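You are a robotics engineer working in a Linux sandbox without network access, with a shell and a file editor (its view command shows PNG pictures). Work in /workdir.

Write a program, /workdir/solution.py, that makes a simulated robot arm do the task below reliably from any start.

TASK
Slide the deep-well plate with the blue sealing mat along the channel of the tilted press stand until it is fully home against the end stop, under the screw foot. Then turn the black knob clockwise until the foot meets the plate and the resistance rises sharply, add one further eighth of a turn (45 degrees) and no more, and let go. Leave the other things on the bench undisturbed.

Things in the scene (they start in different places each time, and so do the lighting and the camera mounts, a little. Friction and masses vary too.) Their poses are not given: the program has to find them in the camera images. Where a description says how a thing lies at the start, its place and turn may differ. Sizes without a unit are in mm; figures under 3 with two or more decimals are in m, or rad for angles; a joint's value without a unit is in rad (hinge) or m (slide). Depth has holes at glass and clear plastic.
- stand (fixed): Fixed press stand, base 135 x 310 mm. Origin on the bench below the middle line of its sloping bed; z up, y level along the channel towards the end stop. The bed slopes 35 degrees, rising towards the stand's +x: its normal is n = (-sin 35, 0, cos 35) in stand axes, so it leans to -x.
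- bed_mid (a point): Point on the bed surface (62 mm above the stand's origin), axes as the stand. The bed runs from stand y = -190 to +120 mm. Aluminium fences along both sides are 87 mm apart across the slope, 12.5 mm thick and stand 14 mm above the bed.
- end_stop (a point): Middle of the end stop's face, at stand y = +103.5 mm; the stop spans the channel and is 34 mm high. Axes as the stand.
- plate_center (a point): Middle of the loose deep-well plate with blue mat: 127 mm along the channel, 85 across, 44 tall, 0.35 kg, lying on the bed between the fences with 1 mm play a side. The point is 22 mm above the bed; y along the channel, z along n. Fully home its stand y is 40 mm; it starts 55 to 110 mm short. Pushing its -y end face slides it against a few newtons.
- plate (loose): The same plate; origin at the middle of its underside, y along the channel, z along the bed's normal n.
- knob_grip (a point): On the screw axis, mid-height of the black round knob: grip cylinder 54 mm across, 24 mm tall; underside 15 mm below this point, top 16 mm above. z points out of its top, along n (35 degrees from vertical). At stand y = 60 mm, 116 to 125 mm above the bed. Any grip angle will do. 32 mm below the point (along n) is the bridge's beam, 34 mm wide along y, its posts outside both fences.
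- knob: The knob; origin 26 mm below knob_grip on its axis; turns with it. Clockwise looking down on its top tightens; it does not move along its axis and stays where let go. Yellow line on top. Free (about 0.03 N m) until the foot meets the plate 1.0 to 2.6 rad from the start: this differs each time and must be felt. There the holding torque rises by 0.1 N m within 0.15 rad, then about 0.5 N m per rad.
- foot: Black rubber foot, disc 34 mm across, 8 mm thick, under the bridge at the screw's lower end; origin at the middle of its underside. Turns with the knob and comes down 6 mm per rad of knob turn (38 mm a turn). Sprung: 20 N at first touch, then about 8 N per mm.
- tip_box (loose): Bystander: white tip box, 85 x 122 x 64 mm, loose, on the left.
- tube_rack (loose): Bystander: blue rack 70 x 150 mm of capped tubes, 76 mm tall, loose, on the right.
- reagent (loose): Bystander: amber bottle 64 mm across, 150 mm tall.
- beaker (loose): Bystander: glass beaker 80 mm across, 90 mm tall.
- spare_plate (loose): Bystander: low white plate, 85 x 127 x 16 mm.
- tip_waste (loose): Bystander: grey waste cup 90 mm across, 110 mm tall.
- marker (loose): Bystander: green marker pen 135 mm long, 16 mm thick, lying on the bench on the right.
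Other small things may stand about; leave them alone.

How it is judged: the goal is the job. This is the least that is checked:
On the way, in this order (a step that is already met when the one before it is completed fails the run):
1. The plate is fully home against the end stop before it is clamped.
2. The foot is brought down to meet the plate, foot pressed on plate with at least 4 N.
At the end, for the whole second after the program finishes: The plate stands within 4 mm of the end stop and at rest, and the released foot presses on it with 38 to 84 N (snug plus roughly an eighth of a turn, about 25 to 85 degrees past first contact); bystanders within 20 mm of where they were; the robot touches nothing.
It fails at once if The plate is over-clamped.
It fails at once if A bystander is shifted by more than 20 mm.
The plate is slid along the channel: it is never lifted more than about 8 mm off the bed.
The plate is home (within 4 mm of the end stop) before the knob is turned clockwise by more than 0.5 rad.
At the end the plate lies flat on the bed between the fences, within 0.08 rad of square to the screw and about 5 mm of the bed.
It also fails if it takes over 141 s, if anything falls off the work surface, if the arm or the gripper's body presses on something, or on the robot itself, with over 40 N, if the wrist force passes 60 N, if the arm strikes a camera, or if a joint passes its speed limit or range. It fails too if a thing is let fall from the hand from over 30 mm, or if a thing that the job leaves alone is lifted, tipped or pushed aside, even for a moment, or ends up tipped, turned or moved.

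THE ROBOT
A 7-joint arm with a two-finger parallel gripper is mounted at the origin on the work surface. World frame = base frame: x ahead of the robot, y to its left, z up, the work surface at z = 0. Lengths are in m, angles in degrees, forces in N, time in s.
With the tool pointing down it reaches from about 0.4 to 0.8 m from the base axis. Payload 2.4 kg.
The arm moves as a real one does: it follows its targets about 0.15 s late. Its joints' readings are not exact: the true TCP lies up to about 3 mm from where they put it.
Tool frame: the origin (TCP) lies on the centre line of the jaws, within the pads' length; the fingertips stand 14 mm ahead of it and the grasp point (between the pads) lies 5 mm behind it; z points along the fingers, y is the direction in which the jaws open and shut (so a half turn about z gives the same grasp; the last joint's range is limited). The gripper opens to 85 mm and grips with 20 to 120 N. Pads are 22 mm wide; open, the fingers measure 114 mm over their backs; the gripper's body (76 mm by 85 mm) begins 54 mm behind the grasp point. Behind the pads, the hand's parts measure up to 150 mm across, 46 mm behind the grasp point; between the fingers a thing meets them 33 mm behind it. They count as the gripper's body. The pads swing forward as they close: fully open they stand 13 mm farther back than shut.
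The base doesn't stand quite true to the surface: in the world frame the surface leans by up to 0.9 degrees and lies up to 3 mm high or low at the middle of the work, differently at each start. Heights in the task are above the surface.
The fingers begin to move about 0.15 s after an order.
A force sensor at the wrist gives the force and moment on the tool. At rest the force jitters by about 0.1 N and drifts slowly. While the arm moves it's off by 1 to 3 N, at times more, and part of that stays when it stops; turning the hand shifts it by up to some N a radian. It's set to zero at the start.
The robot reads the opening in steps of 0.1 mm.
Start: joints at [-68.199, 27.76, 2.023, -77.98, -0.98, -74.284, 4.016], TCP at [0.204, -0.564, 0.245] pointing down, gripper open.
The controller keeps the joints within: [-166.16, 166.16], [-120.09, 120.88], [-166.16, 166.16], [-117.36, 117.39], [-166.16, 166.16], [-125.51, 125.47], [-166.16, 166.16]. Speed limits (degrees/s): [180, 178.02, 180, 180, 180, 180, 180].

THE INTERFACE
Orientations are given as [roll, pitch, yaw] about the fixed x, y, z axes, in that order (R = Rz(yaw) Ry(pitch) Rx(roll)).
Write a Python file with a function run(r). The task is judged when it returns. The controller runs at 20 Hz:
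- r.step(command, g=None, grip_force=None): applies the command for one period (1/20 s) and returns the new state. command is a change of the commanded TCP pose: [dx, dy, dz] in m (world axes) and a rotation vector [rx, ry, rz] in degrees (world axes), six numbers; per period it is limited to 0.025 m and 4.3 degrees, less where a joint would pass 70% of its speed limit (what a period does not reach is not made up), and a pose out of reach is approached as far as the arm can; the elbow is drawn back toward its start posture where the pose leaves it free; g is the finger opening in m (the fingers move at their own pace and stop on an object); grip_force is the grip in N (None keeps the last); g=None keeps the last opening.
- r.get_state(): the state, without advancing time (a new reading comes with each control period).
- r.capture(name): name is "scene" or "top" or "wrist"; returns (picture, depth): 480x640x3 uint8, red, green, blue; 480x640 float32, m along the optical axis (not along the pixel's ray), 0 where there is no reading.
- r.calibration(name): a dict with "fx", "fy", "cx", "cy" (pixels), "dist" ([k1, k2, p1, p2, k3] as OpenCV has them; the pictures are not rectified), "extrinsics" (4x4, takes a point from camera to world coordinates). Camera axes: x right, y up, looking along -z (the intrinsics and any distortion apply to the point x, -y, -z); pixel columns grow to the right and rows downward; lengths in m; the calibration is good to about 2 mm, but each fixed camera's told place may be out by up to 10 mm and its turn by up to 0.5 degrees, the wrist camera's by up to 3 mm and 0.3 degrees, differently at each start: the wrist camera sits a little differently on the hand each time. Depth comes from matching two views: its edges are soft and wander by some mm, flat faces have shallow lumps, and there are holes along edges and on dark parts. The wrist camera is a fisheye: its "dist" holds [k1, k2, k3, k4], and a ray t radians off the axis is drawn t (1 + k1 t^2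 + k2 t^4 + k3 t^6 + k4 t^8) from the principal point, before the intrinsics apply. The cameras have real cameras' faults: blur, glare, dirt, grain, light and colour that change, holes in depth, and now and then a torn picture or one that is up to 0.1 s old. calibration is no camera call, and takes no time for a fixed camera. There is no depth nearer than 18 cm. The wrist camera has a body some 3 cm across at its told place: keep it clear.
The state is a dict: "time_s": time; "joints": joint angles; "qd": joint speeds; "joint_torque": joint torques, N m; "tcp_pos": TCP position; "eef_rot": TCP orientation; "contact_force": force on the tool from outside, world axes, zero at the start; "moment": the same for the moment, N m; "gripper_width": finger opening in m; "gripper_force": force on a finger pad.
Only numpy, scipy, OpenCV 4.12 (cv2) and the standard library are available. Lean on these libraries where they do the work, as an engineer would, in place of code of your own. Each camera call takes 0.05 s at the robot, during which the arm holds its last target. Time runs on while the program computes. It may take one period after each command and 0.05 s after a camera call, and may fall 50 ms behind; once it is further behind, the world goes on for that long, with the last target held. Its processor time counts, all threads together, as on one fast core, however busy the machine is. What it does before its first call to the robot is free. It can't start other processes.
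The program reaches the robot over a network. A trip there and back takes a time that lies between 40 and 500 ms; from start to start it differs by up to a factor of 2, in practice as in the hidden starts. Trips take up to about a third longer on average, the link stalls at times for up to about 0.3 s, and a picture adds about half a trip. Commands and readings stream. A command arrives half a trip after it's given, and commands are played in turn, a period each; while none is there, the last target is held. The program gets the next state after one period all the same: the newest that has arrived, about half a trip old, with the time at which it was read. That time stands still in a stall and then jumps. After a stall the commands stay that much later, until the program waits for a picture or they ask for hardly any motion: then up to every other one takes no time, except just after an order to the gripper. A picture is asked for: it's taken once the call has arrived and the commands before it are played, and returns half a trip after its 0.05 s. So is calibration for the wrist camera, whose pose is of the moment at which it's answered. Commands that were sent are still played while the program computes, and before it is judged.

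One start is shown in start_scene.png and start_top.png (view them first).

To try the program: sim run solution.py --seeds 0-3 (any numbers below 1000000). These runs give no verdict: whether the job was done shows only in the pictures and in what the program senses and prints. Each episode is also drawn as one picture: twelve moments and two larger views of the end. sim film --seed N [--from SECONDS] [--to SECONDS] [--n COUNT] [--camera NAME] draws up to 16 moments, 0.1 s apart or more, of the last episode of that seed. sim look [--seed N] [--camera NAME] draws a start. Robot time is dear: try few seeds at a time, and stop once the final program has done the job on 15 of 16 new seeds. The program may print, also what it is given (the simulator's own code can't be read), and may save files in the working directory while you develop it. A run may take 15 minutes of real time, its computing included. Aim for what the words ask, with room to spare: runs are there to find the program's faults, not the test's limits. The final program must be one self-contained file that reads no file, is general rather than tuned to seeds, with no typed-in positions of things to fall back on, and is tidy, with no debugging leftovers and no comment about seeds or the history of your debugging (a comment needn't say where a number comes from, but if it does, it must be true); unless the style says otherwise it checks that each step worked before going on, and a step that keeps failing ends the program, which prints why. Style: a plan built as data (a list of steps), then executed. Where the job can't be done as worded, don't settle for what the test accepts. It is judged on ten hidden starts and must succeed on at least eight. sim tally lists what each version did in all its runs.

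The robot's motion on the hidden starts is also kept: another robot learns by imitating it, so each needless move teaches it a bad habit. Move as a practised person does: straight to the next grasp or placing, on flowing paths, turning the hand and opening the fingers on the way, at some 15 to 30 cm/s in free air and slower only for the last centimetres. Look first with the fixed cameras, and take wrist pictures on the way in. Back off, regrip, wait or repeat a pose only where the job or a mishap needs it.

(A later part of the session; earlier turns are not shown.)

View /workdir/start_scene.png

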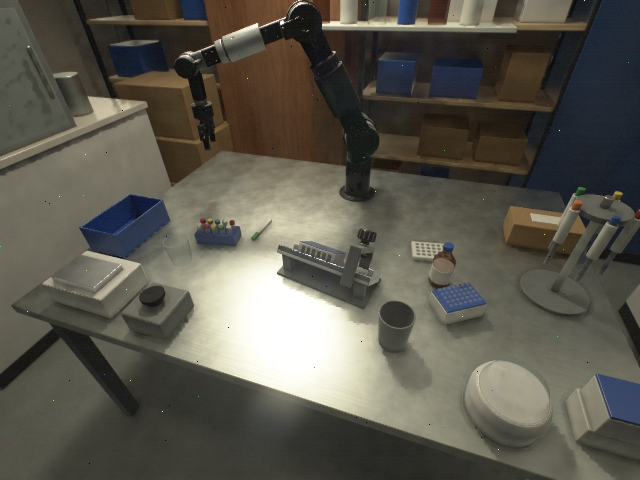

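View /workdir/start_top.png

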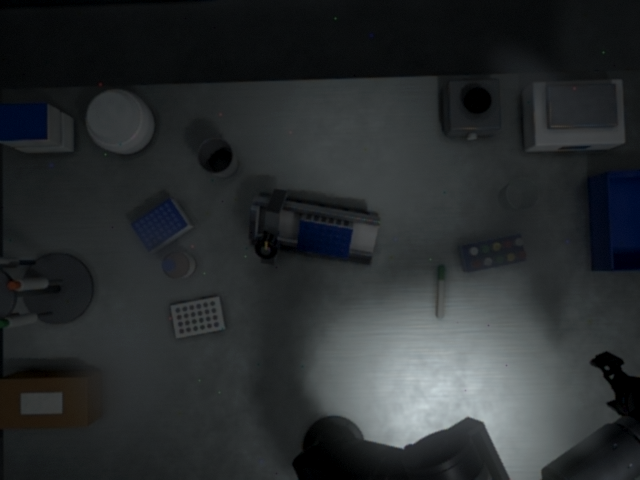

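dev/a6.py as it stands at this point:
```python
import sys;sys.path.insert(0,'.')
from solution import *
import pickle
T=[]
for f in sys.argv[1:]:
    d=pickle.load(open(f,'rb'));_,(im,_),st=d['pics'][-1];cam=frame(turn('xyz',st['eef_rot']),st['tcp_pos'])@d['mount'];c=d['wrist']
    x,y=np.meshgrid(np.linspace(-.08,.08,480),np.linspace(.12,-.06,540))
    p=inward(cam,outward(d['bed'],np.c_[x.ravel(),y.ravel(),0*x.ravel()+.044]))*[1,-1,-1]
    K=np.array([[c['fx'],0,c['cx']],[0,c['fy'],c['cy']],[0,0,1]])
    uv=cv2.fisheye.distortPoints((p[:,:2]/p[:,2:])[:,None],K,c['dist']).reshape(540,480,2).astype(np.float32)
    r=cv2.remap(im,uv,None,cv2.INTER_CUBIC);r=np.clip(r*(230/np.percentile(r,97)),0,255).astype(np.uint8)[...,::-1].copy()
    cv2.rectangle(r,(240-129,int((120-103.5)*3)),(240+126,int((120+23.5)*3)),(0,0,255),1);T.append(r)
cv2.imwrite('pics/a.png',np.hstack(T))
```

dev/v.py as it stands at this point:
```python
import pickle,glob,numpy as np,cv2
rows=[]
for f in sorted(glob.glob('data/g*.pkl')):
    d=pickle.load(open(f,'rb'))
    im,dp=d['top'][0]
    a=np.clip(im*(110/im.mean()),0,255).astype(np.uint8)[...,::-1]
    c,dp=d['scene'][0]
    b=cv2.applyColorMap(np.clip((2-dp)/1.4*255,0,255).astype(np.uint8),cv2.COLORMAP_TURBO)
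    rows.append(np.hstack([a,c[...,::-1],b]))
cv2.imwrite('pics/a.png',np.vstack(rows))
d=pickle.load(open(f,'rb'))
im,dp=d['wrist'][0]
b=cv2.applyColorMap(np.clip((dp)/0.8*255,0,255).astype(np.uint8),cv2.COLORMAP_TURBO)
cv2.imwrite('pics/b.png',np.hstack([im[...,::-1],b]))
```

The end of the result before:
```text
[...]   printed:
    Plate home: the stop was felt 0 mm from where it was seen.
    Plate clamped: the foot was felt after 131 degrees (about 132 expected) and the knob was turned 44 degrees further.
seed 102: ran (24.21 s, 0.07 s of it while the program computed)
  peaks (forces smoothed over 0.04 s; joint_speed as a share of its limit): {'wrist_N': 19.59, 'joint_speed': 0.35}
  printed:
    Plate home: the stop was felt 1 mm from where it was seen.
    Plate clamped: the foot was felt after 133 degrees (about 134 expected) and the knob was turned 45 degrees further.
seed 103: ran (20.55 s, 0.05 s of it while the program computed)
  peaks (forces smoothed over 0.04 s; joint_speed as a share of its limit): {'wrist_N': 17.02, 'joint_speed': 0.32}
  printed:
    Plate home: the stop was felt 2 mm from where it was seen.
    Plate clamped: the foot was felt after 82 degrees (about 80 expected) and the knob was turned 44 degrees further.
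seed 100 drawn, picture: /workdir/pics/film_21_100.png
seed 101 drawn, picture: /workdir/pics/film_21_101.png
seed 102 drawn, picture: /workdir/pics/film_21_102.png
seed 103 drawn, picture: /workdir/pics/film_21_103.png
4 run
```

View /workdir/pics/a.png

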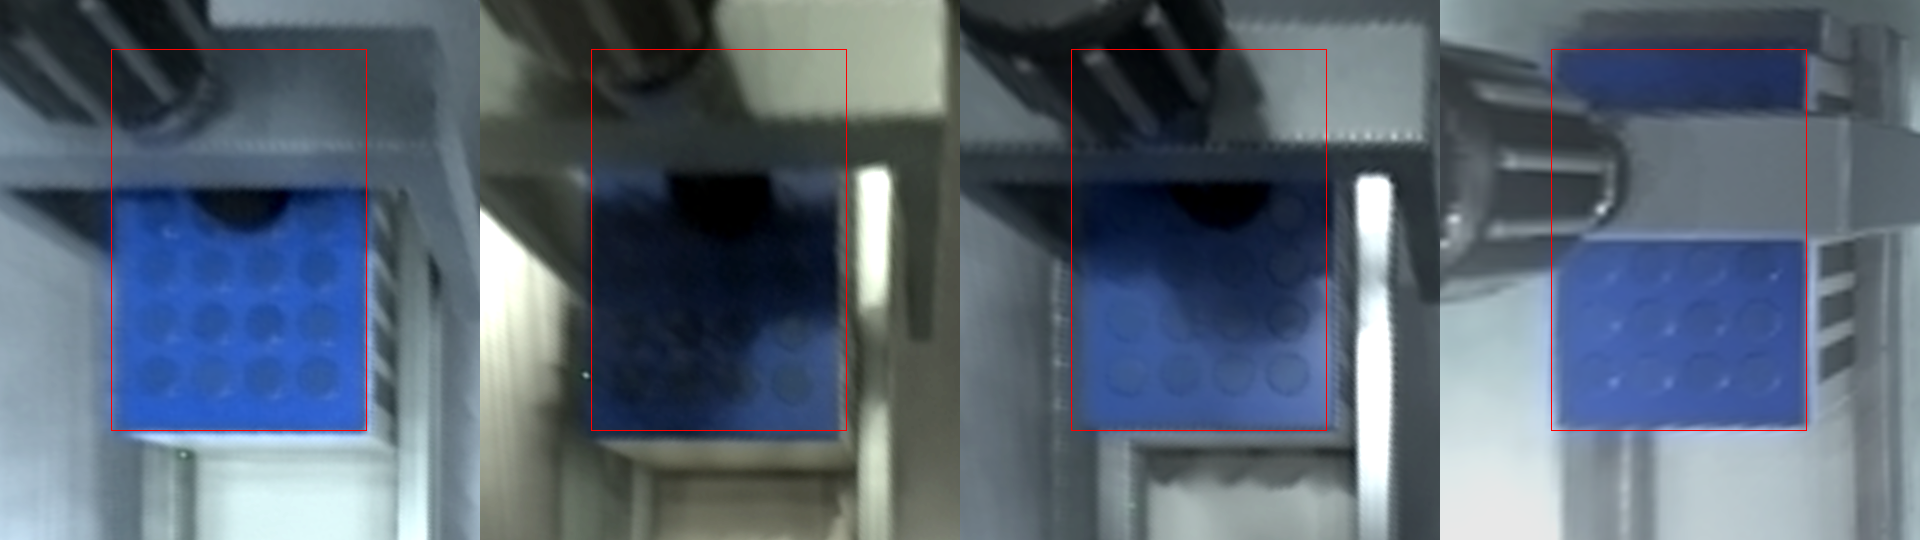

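```bash
cd /workdir; sim run solution.py --seeds 104-109
```

View /workdir/pics/film_21_102.png

```text
seed 104: ran (19.87 s)
  peaks (forces smoothed over 0.04 s; joint_speed as a share of its limit): {'wrist_N': 12.01, 'joint_speed': 0.27}
  printed:
    Plate home: the stop was felt 0 mm from where it was seen.
    Plate clamped: the foot was felt after 120 degrees (about 119 expected) and the knob was turned 44 degrees further.
seed 105: ran (25.04 s, 0.05 s of it while the program computed)
  peaks (forces smoothed over 0.04 s; joint_speed as a share of its limit): {'wrist_N': 15.56, 'joint_speed': 0.32}
  printed:
    Plate home: the stop was felt 2 mm from where it was seen.
    Plate clamped: the foot was felt after 134 degrees (about 137 expected) and the knob was turned 44 degrees further.
seed 106: ran (20.02 s, 0.07 s of it while the program computed)
  peaks (forces smoothed over 0.04 s; joint_speed as a share of its limit): {'wrist_N': 17.77, 'joint_speed': 0.31}
  printed:
    Plate home: the stop was felt 1 mm from where it was seen.
    Plate clamped: the foot was felt after 88 degrees (about 82 expected) and the knob was turned 44 degrees further.
seed 107: ran (20.45 s, 0.07 s of it while the program computed)
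  peaks (forces smoothed over 0.04 s; joint_speed as a share of its limit): {'wrist_N': 13.84, 'joint_speed': 0.31}
  printed:
    Plate home: the stop was felt 0 mm from where it was seen.
    Plate clamped: the foot was felt after 93 degrees (about 93 expected) and the knob was turned 45 degrees further.
seed 108: ran (19.67 s, 0.07 s of it while the program computed)
  peaks (forces smoothed over 0.04 s; joint_speed as a share of its limit): {'wrist_N': 13.21, 'joint_speed': 0.28}
  printed:
    Plate home: the stop was felt 1 mm from where it was seen.
    Plate clamped: the foot was felt after 97 degrees (about 97 expected) and the knob was turned 45 degrees further.
seed 109: ran (20.45 s, 0.07 s of it while the program computed)
  peaks (forces smoothed over 0.04 s; joint_speed as a share of its limit): {'wrist_N': 18.48, 'joint_speed': 0.28}
  printed:
    Plate home: the stop was felt 3 mm from where it was seen.
    Plate clamped: the foot was felt after 72 degrees (about 64 expected) and the knob was turned 44 degrees further.
seed 104 drawn, picture: /workdir/pics/film_27_104.png
seed 105 drawn, picture: /workdir/pics/film_27_105.png
seed 106 drawn, picture: /workdir/pics/film_27_106.png
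seed 107 drawn, picture: /workdir/pics/film_27_107.png
seed 108 drawn, picture: /workdir/pics/film_27_108.png
seed 109 drawn, picture: /workdir/pics/film_27_109.png
6 run
```

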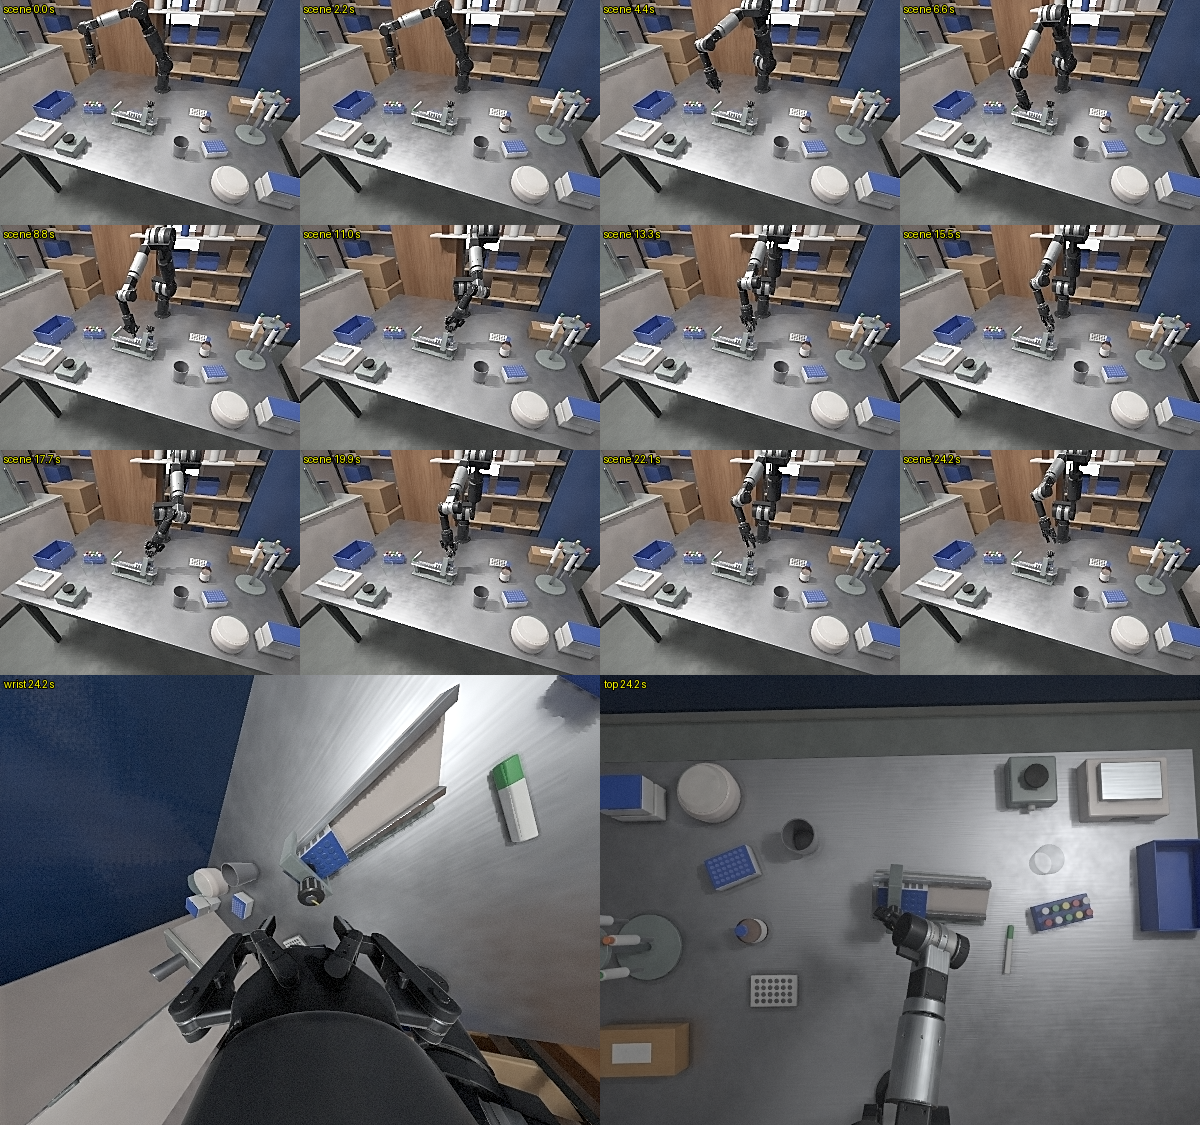

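```bash
cd /workdir; sim run solution.py --seeds 110-115; python3 - <<'E'
import cv2,glob,numpy as np
T=[];W=[]
for s in range(100,116):
    im=cv2.imread(glob.glob(f'pics/film_*_{s}.png')[0])
    a,b=im[0:225,0:300],im[450:675,900:1200]
    t=cv2.resize(np.hstack([a[70:190,30:270],b[70:190,30:270]]),None,fx=2,fy=2,interpolation=cv2.INTER_CUBIC)
    cv2.putText(t,str(s),(5,230),0,.8,(0,255,255),2);T.append(t)
    w=im[675:1125,600:1200][60:330,100:500];w=np.clip(w*(110/w.mean()),0,255).astype(np.uint8);cv2.putText(w,str(s),(5,260),0,.8,(0,255,255),2);W.append(w)
cv2.imwrite('pics/a.png',np.vstack([np.hstack(T[k:k+2]) for k in range(0,16,2)]))
cv2.imwrite('pics/b.png',cv2.resize(np.vstack([np.hstack(W[k:k+4]) for k in range(0,16,4)]),None,fx=1.25,fy=1.25,interpolation=cv2.INTER_CUBIC))
E
sim tally
```

View /workdir/pics/a.png

View /workdir/pics/b.png

```text
seed 110: ran (18.35 s, 0.07 s of it while the program computed)
  peaks (forces smoothed over 0.04 s; joint_speed as a share of its limit): {'wrist_N': 14.26, 'joint_speed': 0.33}
  printed:
    Plate home: the stop was felt 0 mm from where it was seen.
    Plate clamped: the foot was felt after 64 degrees (about 62 expected) and the knob was turned 44 degrees further.
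seed 111: ran (23.87 s, 0.08 s of it while the program computed)
  peaks (forces smoothed over 0.04 s; joint_speed as a share of its limit): {'wrist_N': 13.46, 'joint_speed': 0.31}
  printed:
    Plate home: the stop was felt 0 mm from where it was seen.
    Plate clamped: the foot was felt after 125 degrees (about 128 expected) and the knob was turned 45 degrees further.
seed 112: ran (21.92 s, 0.07 s of it while the program computed)
  peaks (forces smoothed over 0.04 s; joint_speed as a share of its limit): {'wrist_N': 16.71, 'joint_speed': 0.26}
  printed:
    Plate home: the stop was felt 2 mm from where it was seen.
    Plate clamped: the foot was felt after 128 degrees (about 131 expected) and the knob was turned 45 degrees further.
seed 113: ran (19.62 s, 0.08 s of it while the program computed)
  peaks (forces smoothed over 0.04 s; joint_speed as a share of its limit): {'wrist_N': 16.15, 'joint_speed': 0.29}
  printed:
    Plate home: the stop was felt 2 mm from where it was seen.
    Plate clamped: the foot was felt after 102 degrees (about 99 expected) and the knob was turned 44 degrees further.
seed 114: ran (18.67 s, 0.06 s of it while the program computed)
  peaks (forces smoothed over 0.04 s; joint_speed as a share of its limit): {'wrist_N': 13.69, 'joint_speed': 0.32}
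  printed:
    Plate home: the stop was felt 0 mm from where it was seen.
    Plate clamped: the foot was felt after 95 degrees (about 93 expected) and the knob was turned 45 degrees further.
seed 115: ran (24.13 s, 0.06 s of it while the program computed)
  peaks (forces smoothed over 0.04 s; joint_speed as a share of its limit): {'wrist_N': 13.32, 'joint_speed': 0.31}
  printed:
    Plate home: the stop was felt 1 mm from where it was seen.
    Plate clamped: the foot was felt after 111 degrees (about 113 expected) and the knob was turned 42 degrees further.
seed 110 drawn, picture: /workdir/pics/film_33_110.png
seed 111 drawn, picture: /workdir/pics/film_33_111.png
seed 112 drawn, picture: /workdir/pics/film_33_112.png
seed 113 drawn, picture: /workdir/pics/film_33_113.png
seed 114 drawn, picture: /workdir/pics/film_33_114.png
seed 115 drawn, picture: /workdir/pics/film_33_115.png
6 run
version 1, dev/grab.py: 4 runs, on seeds 0-3; peak wrist force 0 N, highest fall 0 mm, largest shift of a thing to be left alone 0 mm
version 2, dev/run1.py: 2 runs, on seeds 2,11; peak wrist force 1 N, highest fall 0 mm, largest shift of a thing to be left alone 0 mm
version 3, dev/run2.py: 1 runs, on seeds 11; peak wrist force 15 N, highest fall 0 mm, largest shift of a thing to be left alone 0 mm
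version 4, dev/logged.py: 3 runs, on seeds 0-2; peak wrist force 22 N, highest fall 0 mm, largest shift of a thing to be left alone 0 mm
version 5, dev/logged.py: 4 runs, on seeds 11,15-17; peak wrist force 61 N, highest fall 0 mm, largest shift of a thing to be left alone 0 mm
version 6, dev/logged.py: 2 runs, on seeds 17,20; peak wrist force 16 N, highest fall 0 mm, largest shift of a thing to be left alone 0 mm
version 7, dev/injected.py: 1 runs, on seeds 10; peak wrist force 16 N, highest fall 0 mm, largest shift of a thing to be left alone 0 mm
version 8, solution.py as it stands: 16 runs, on seeds 100-115; peak wrist force 20 N, highest fall 0 mm, largest shift of a thing to be left alone 0 mm
```

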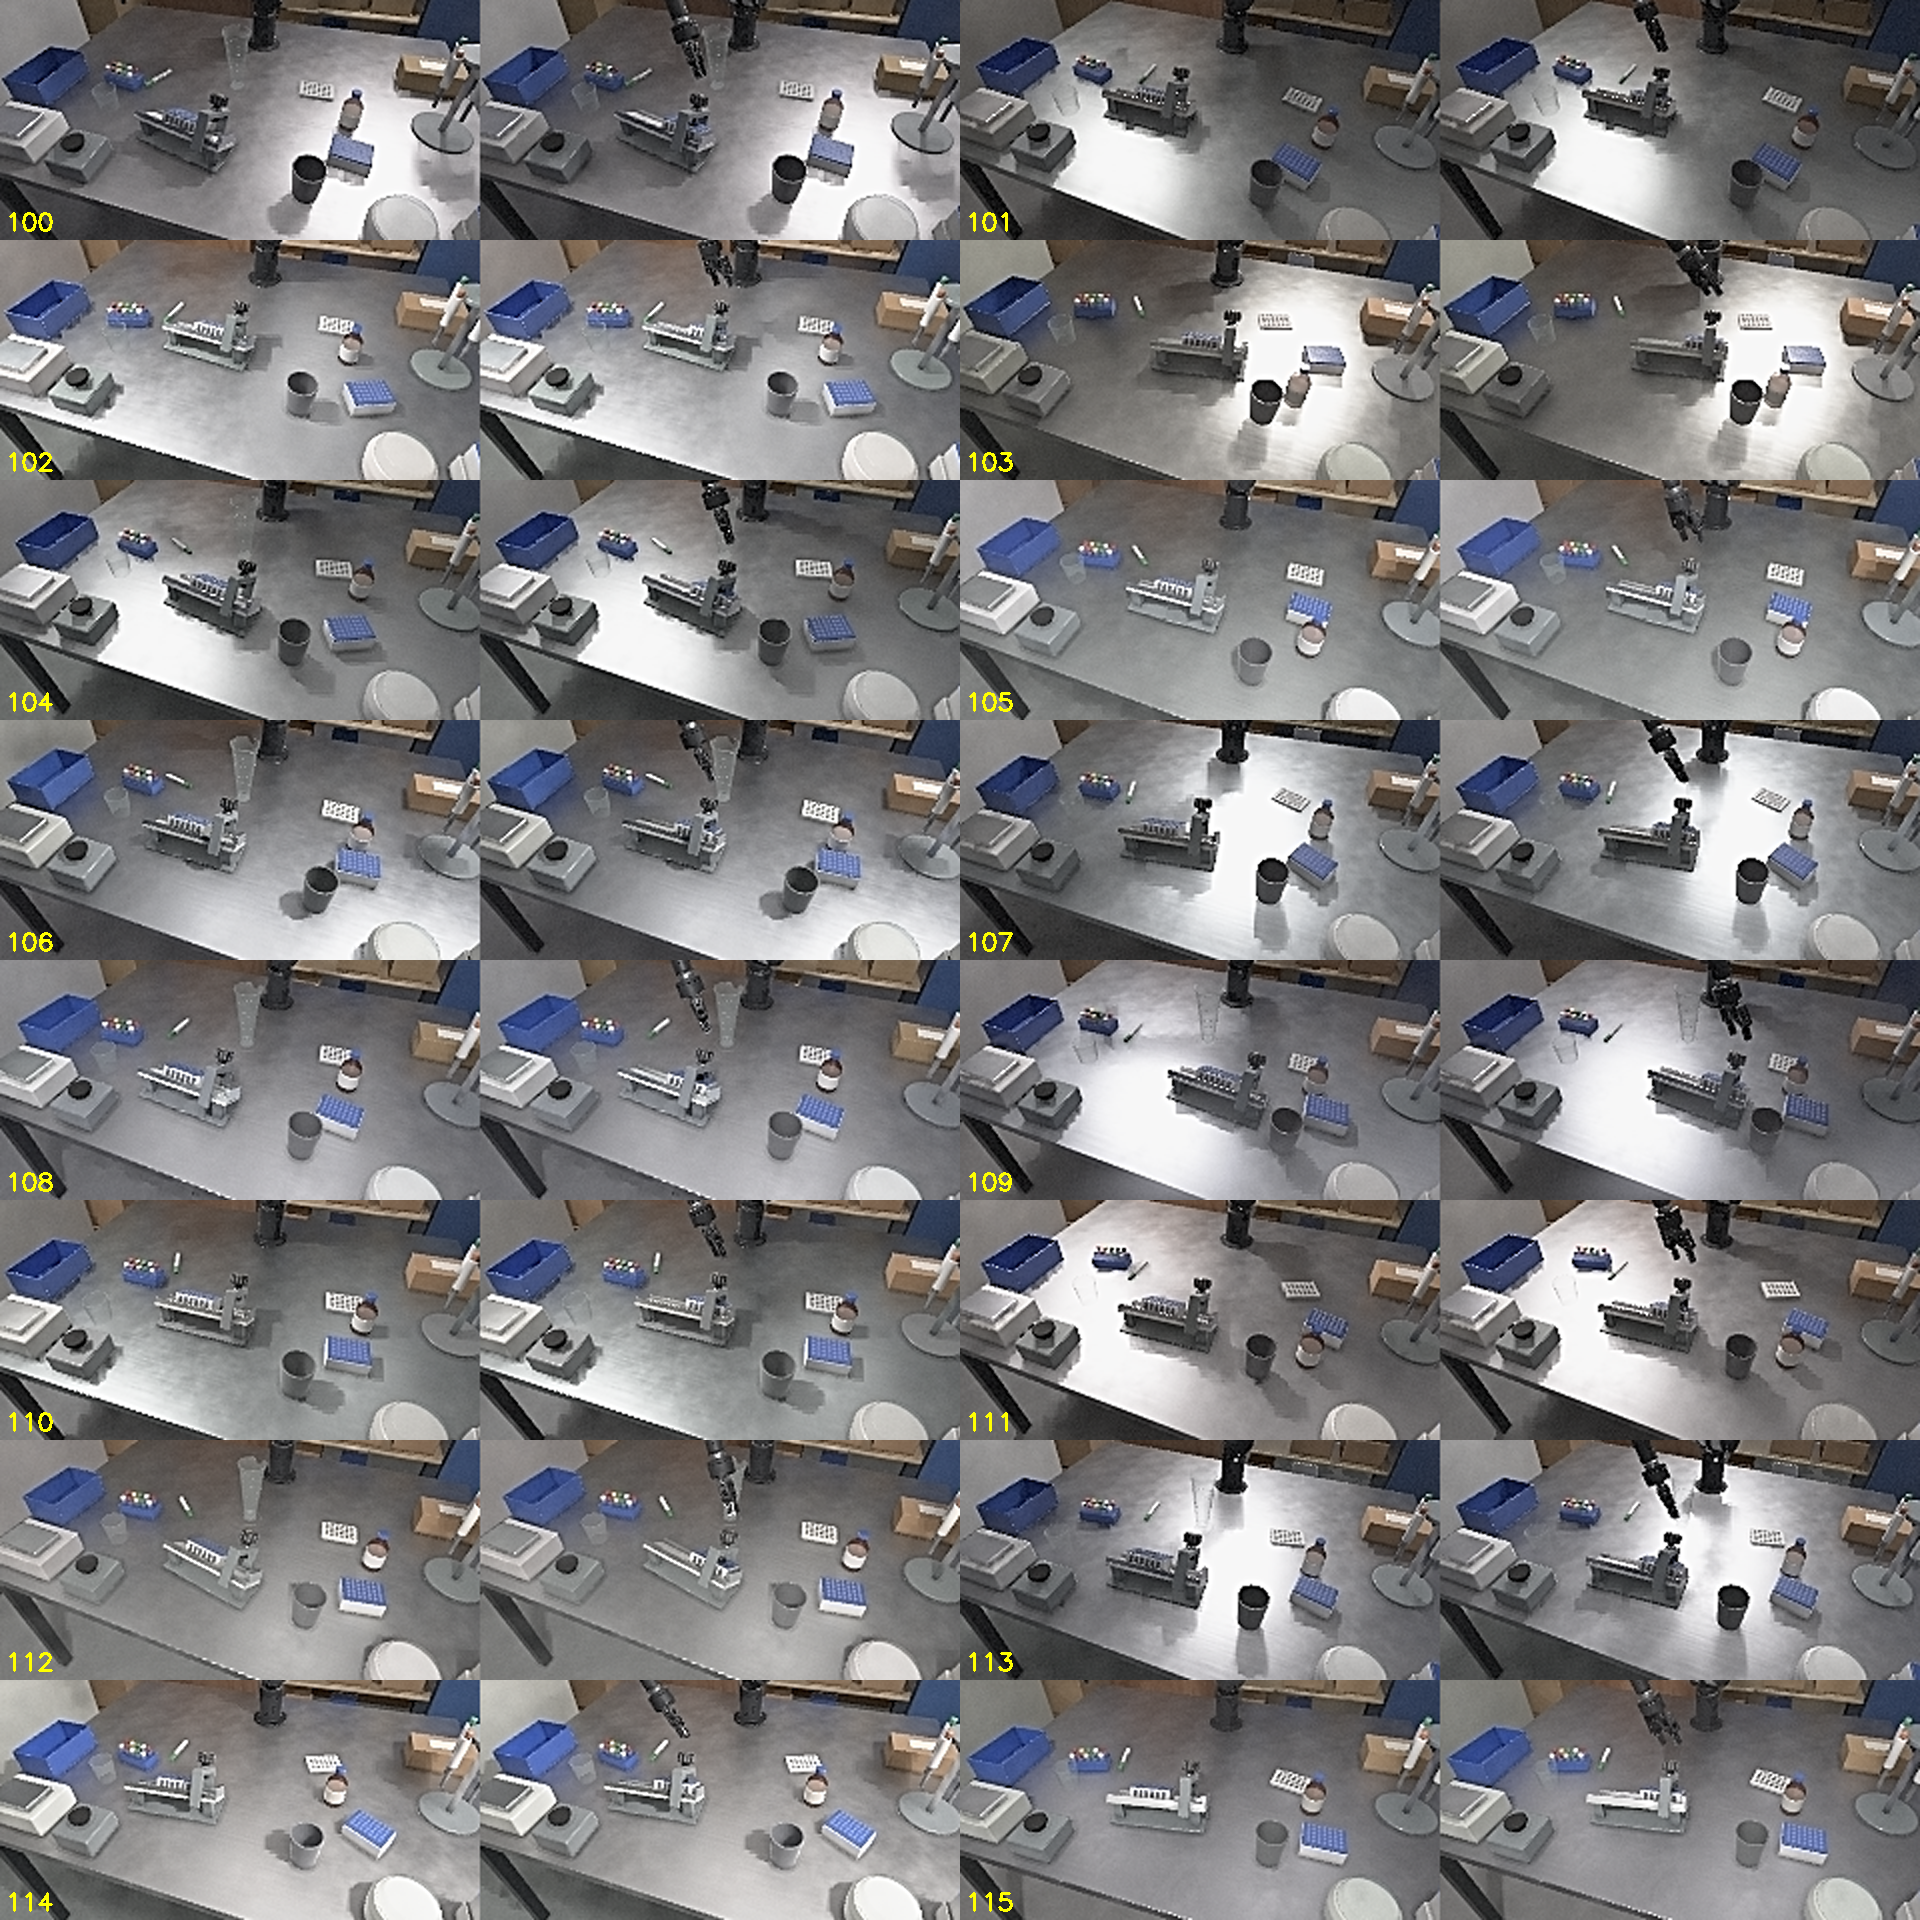

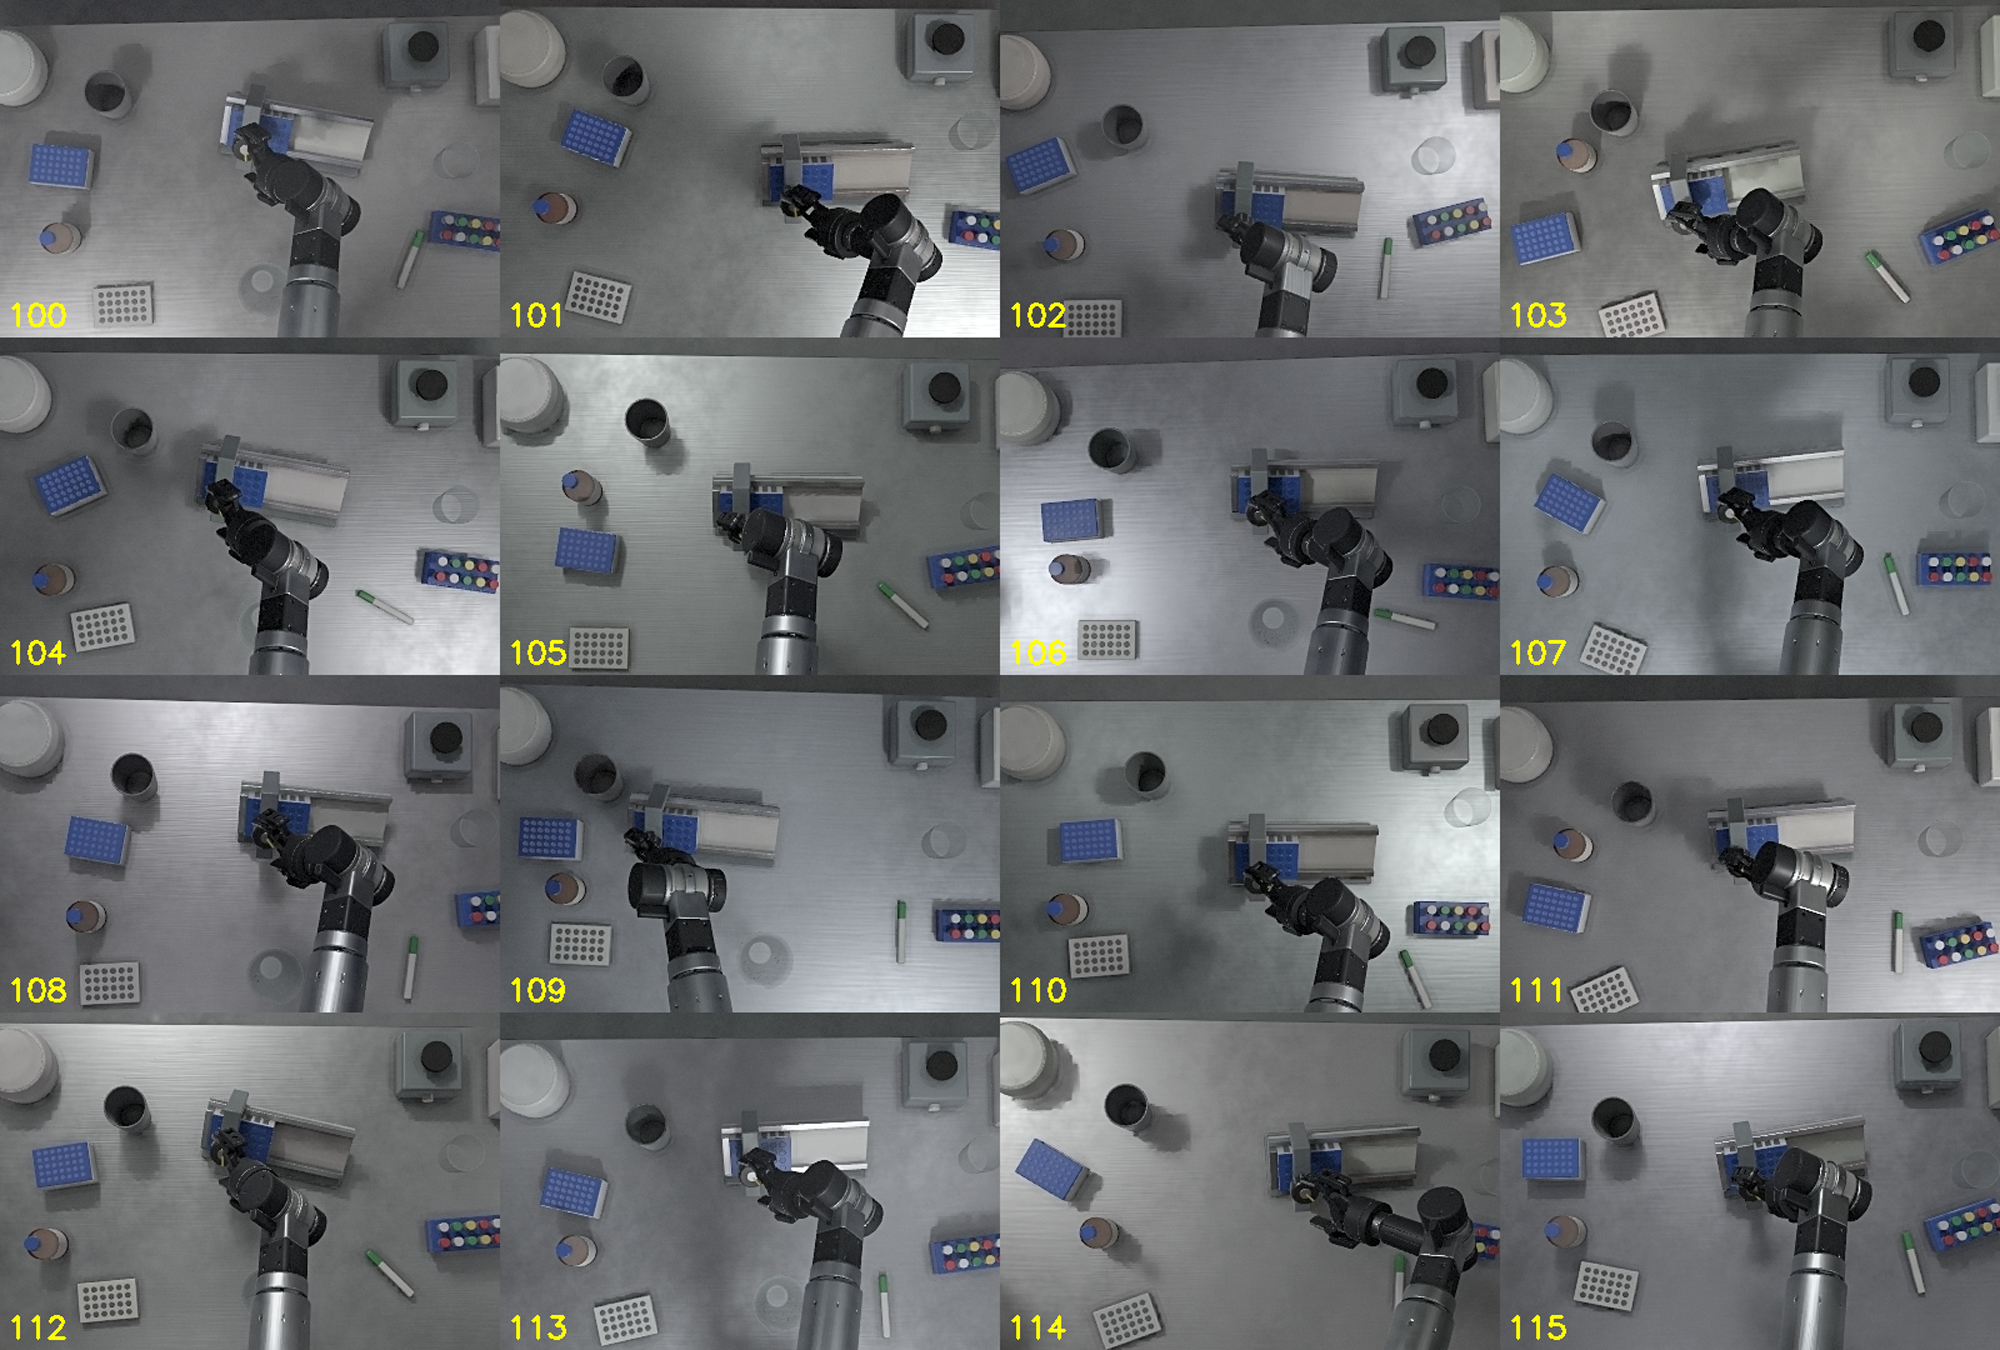

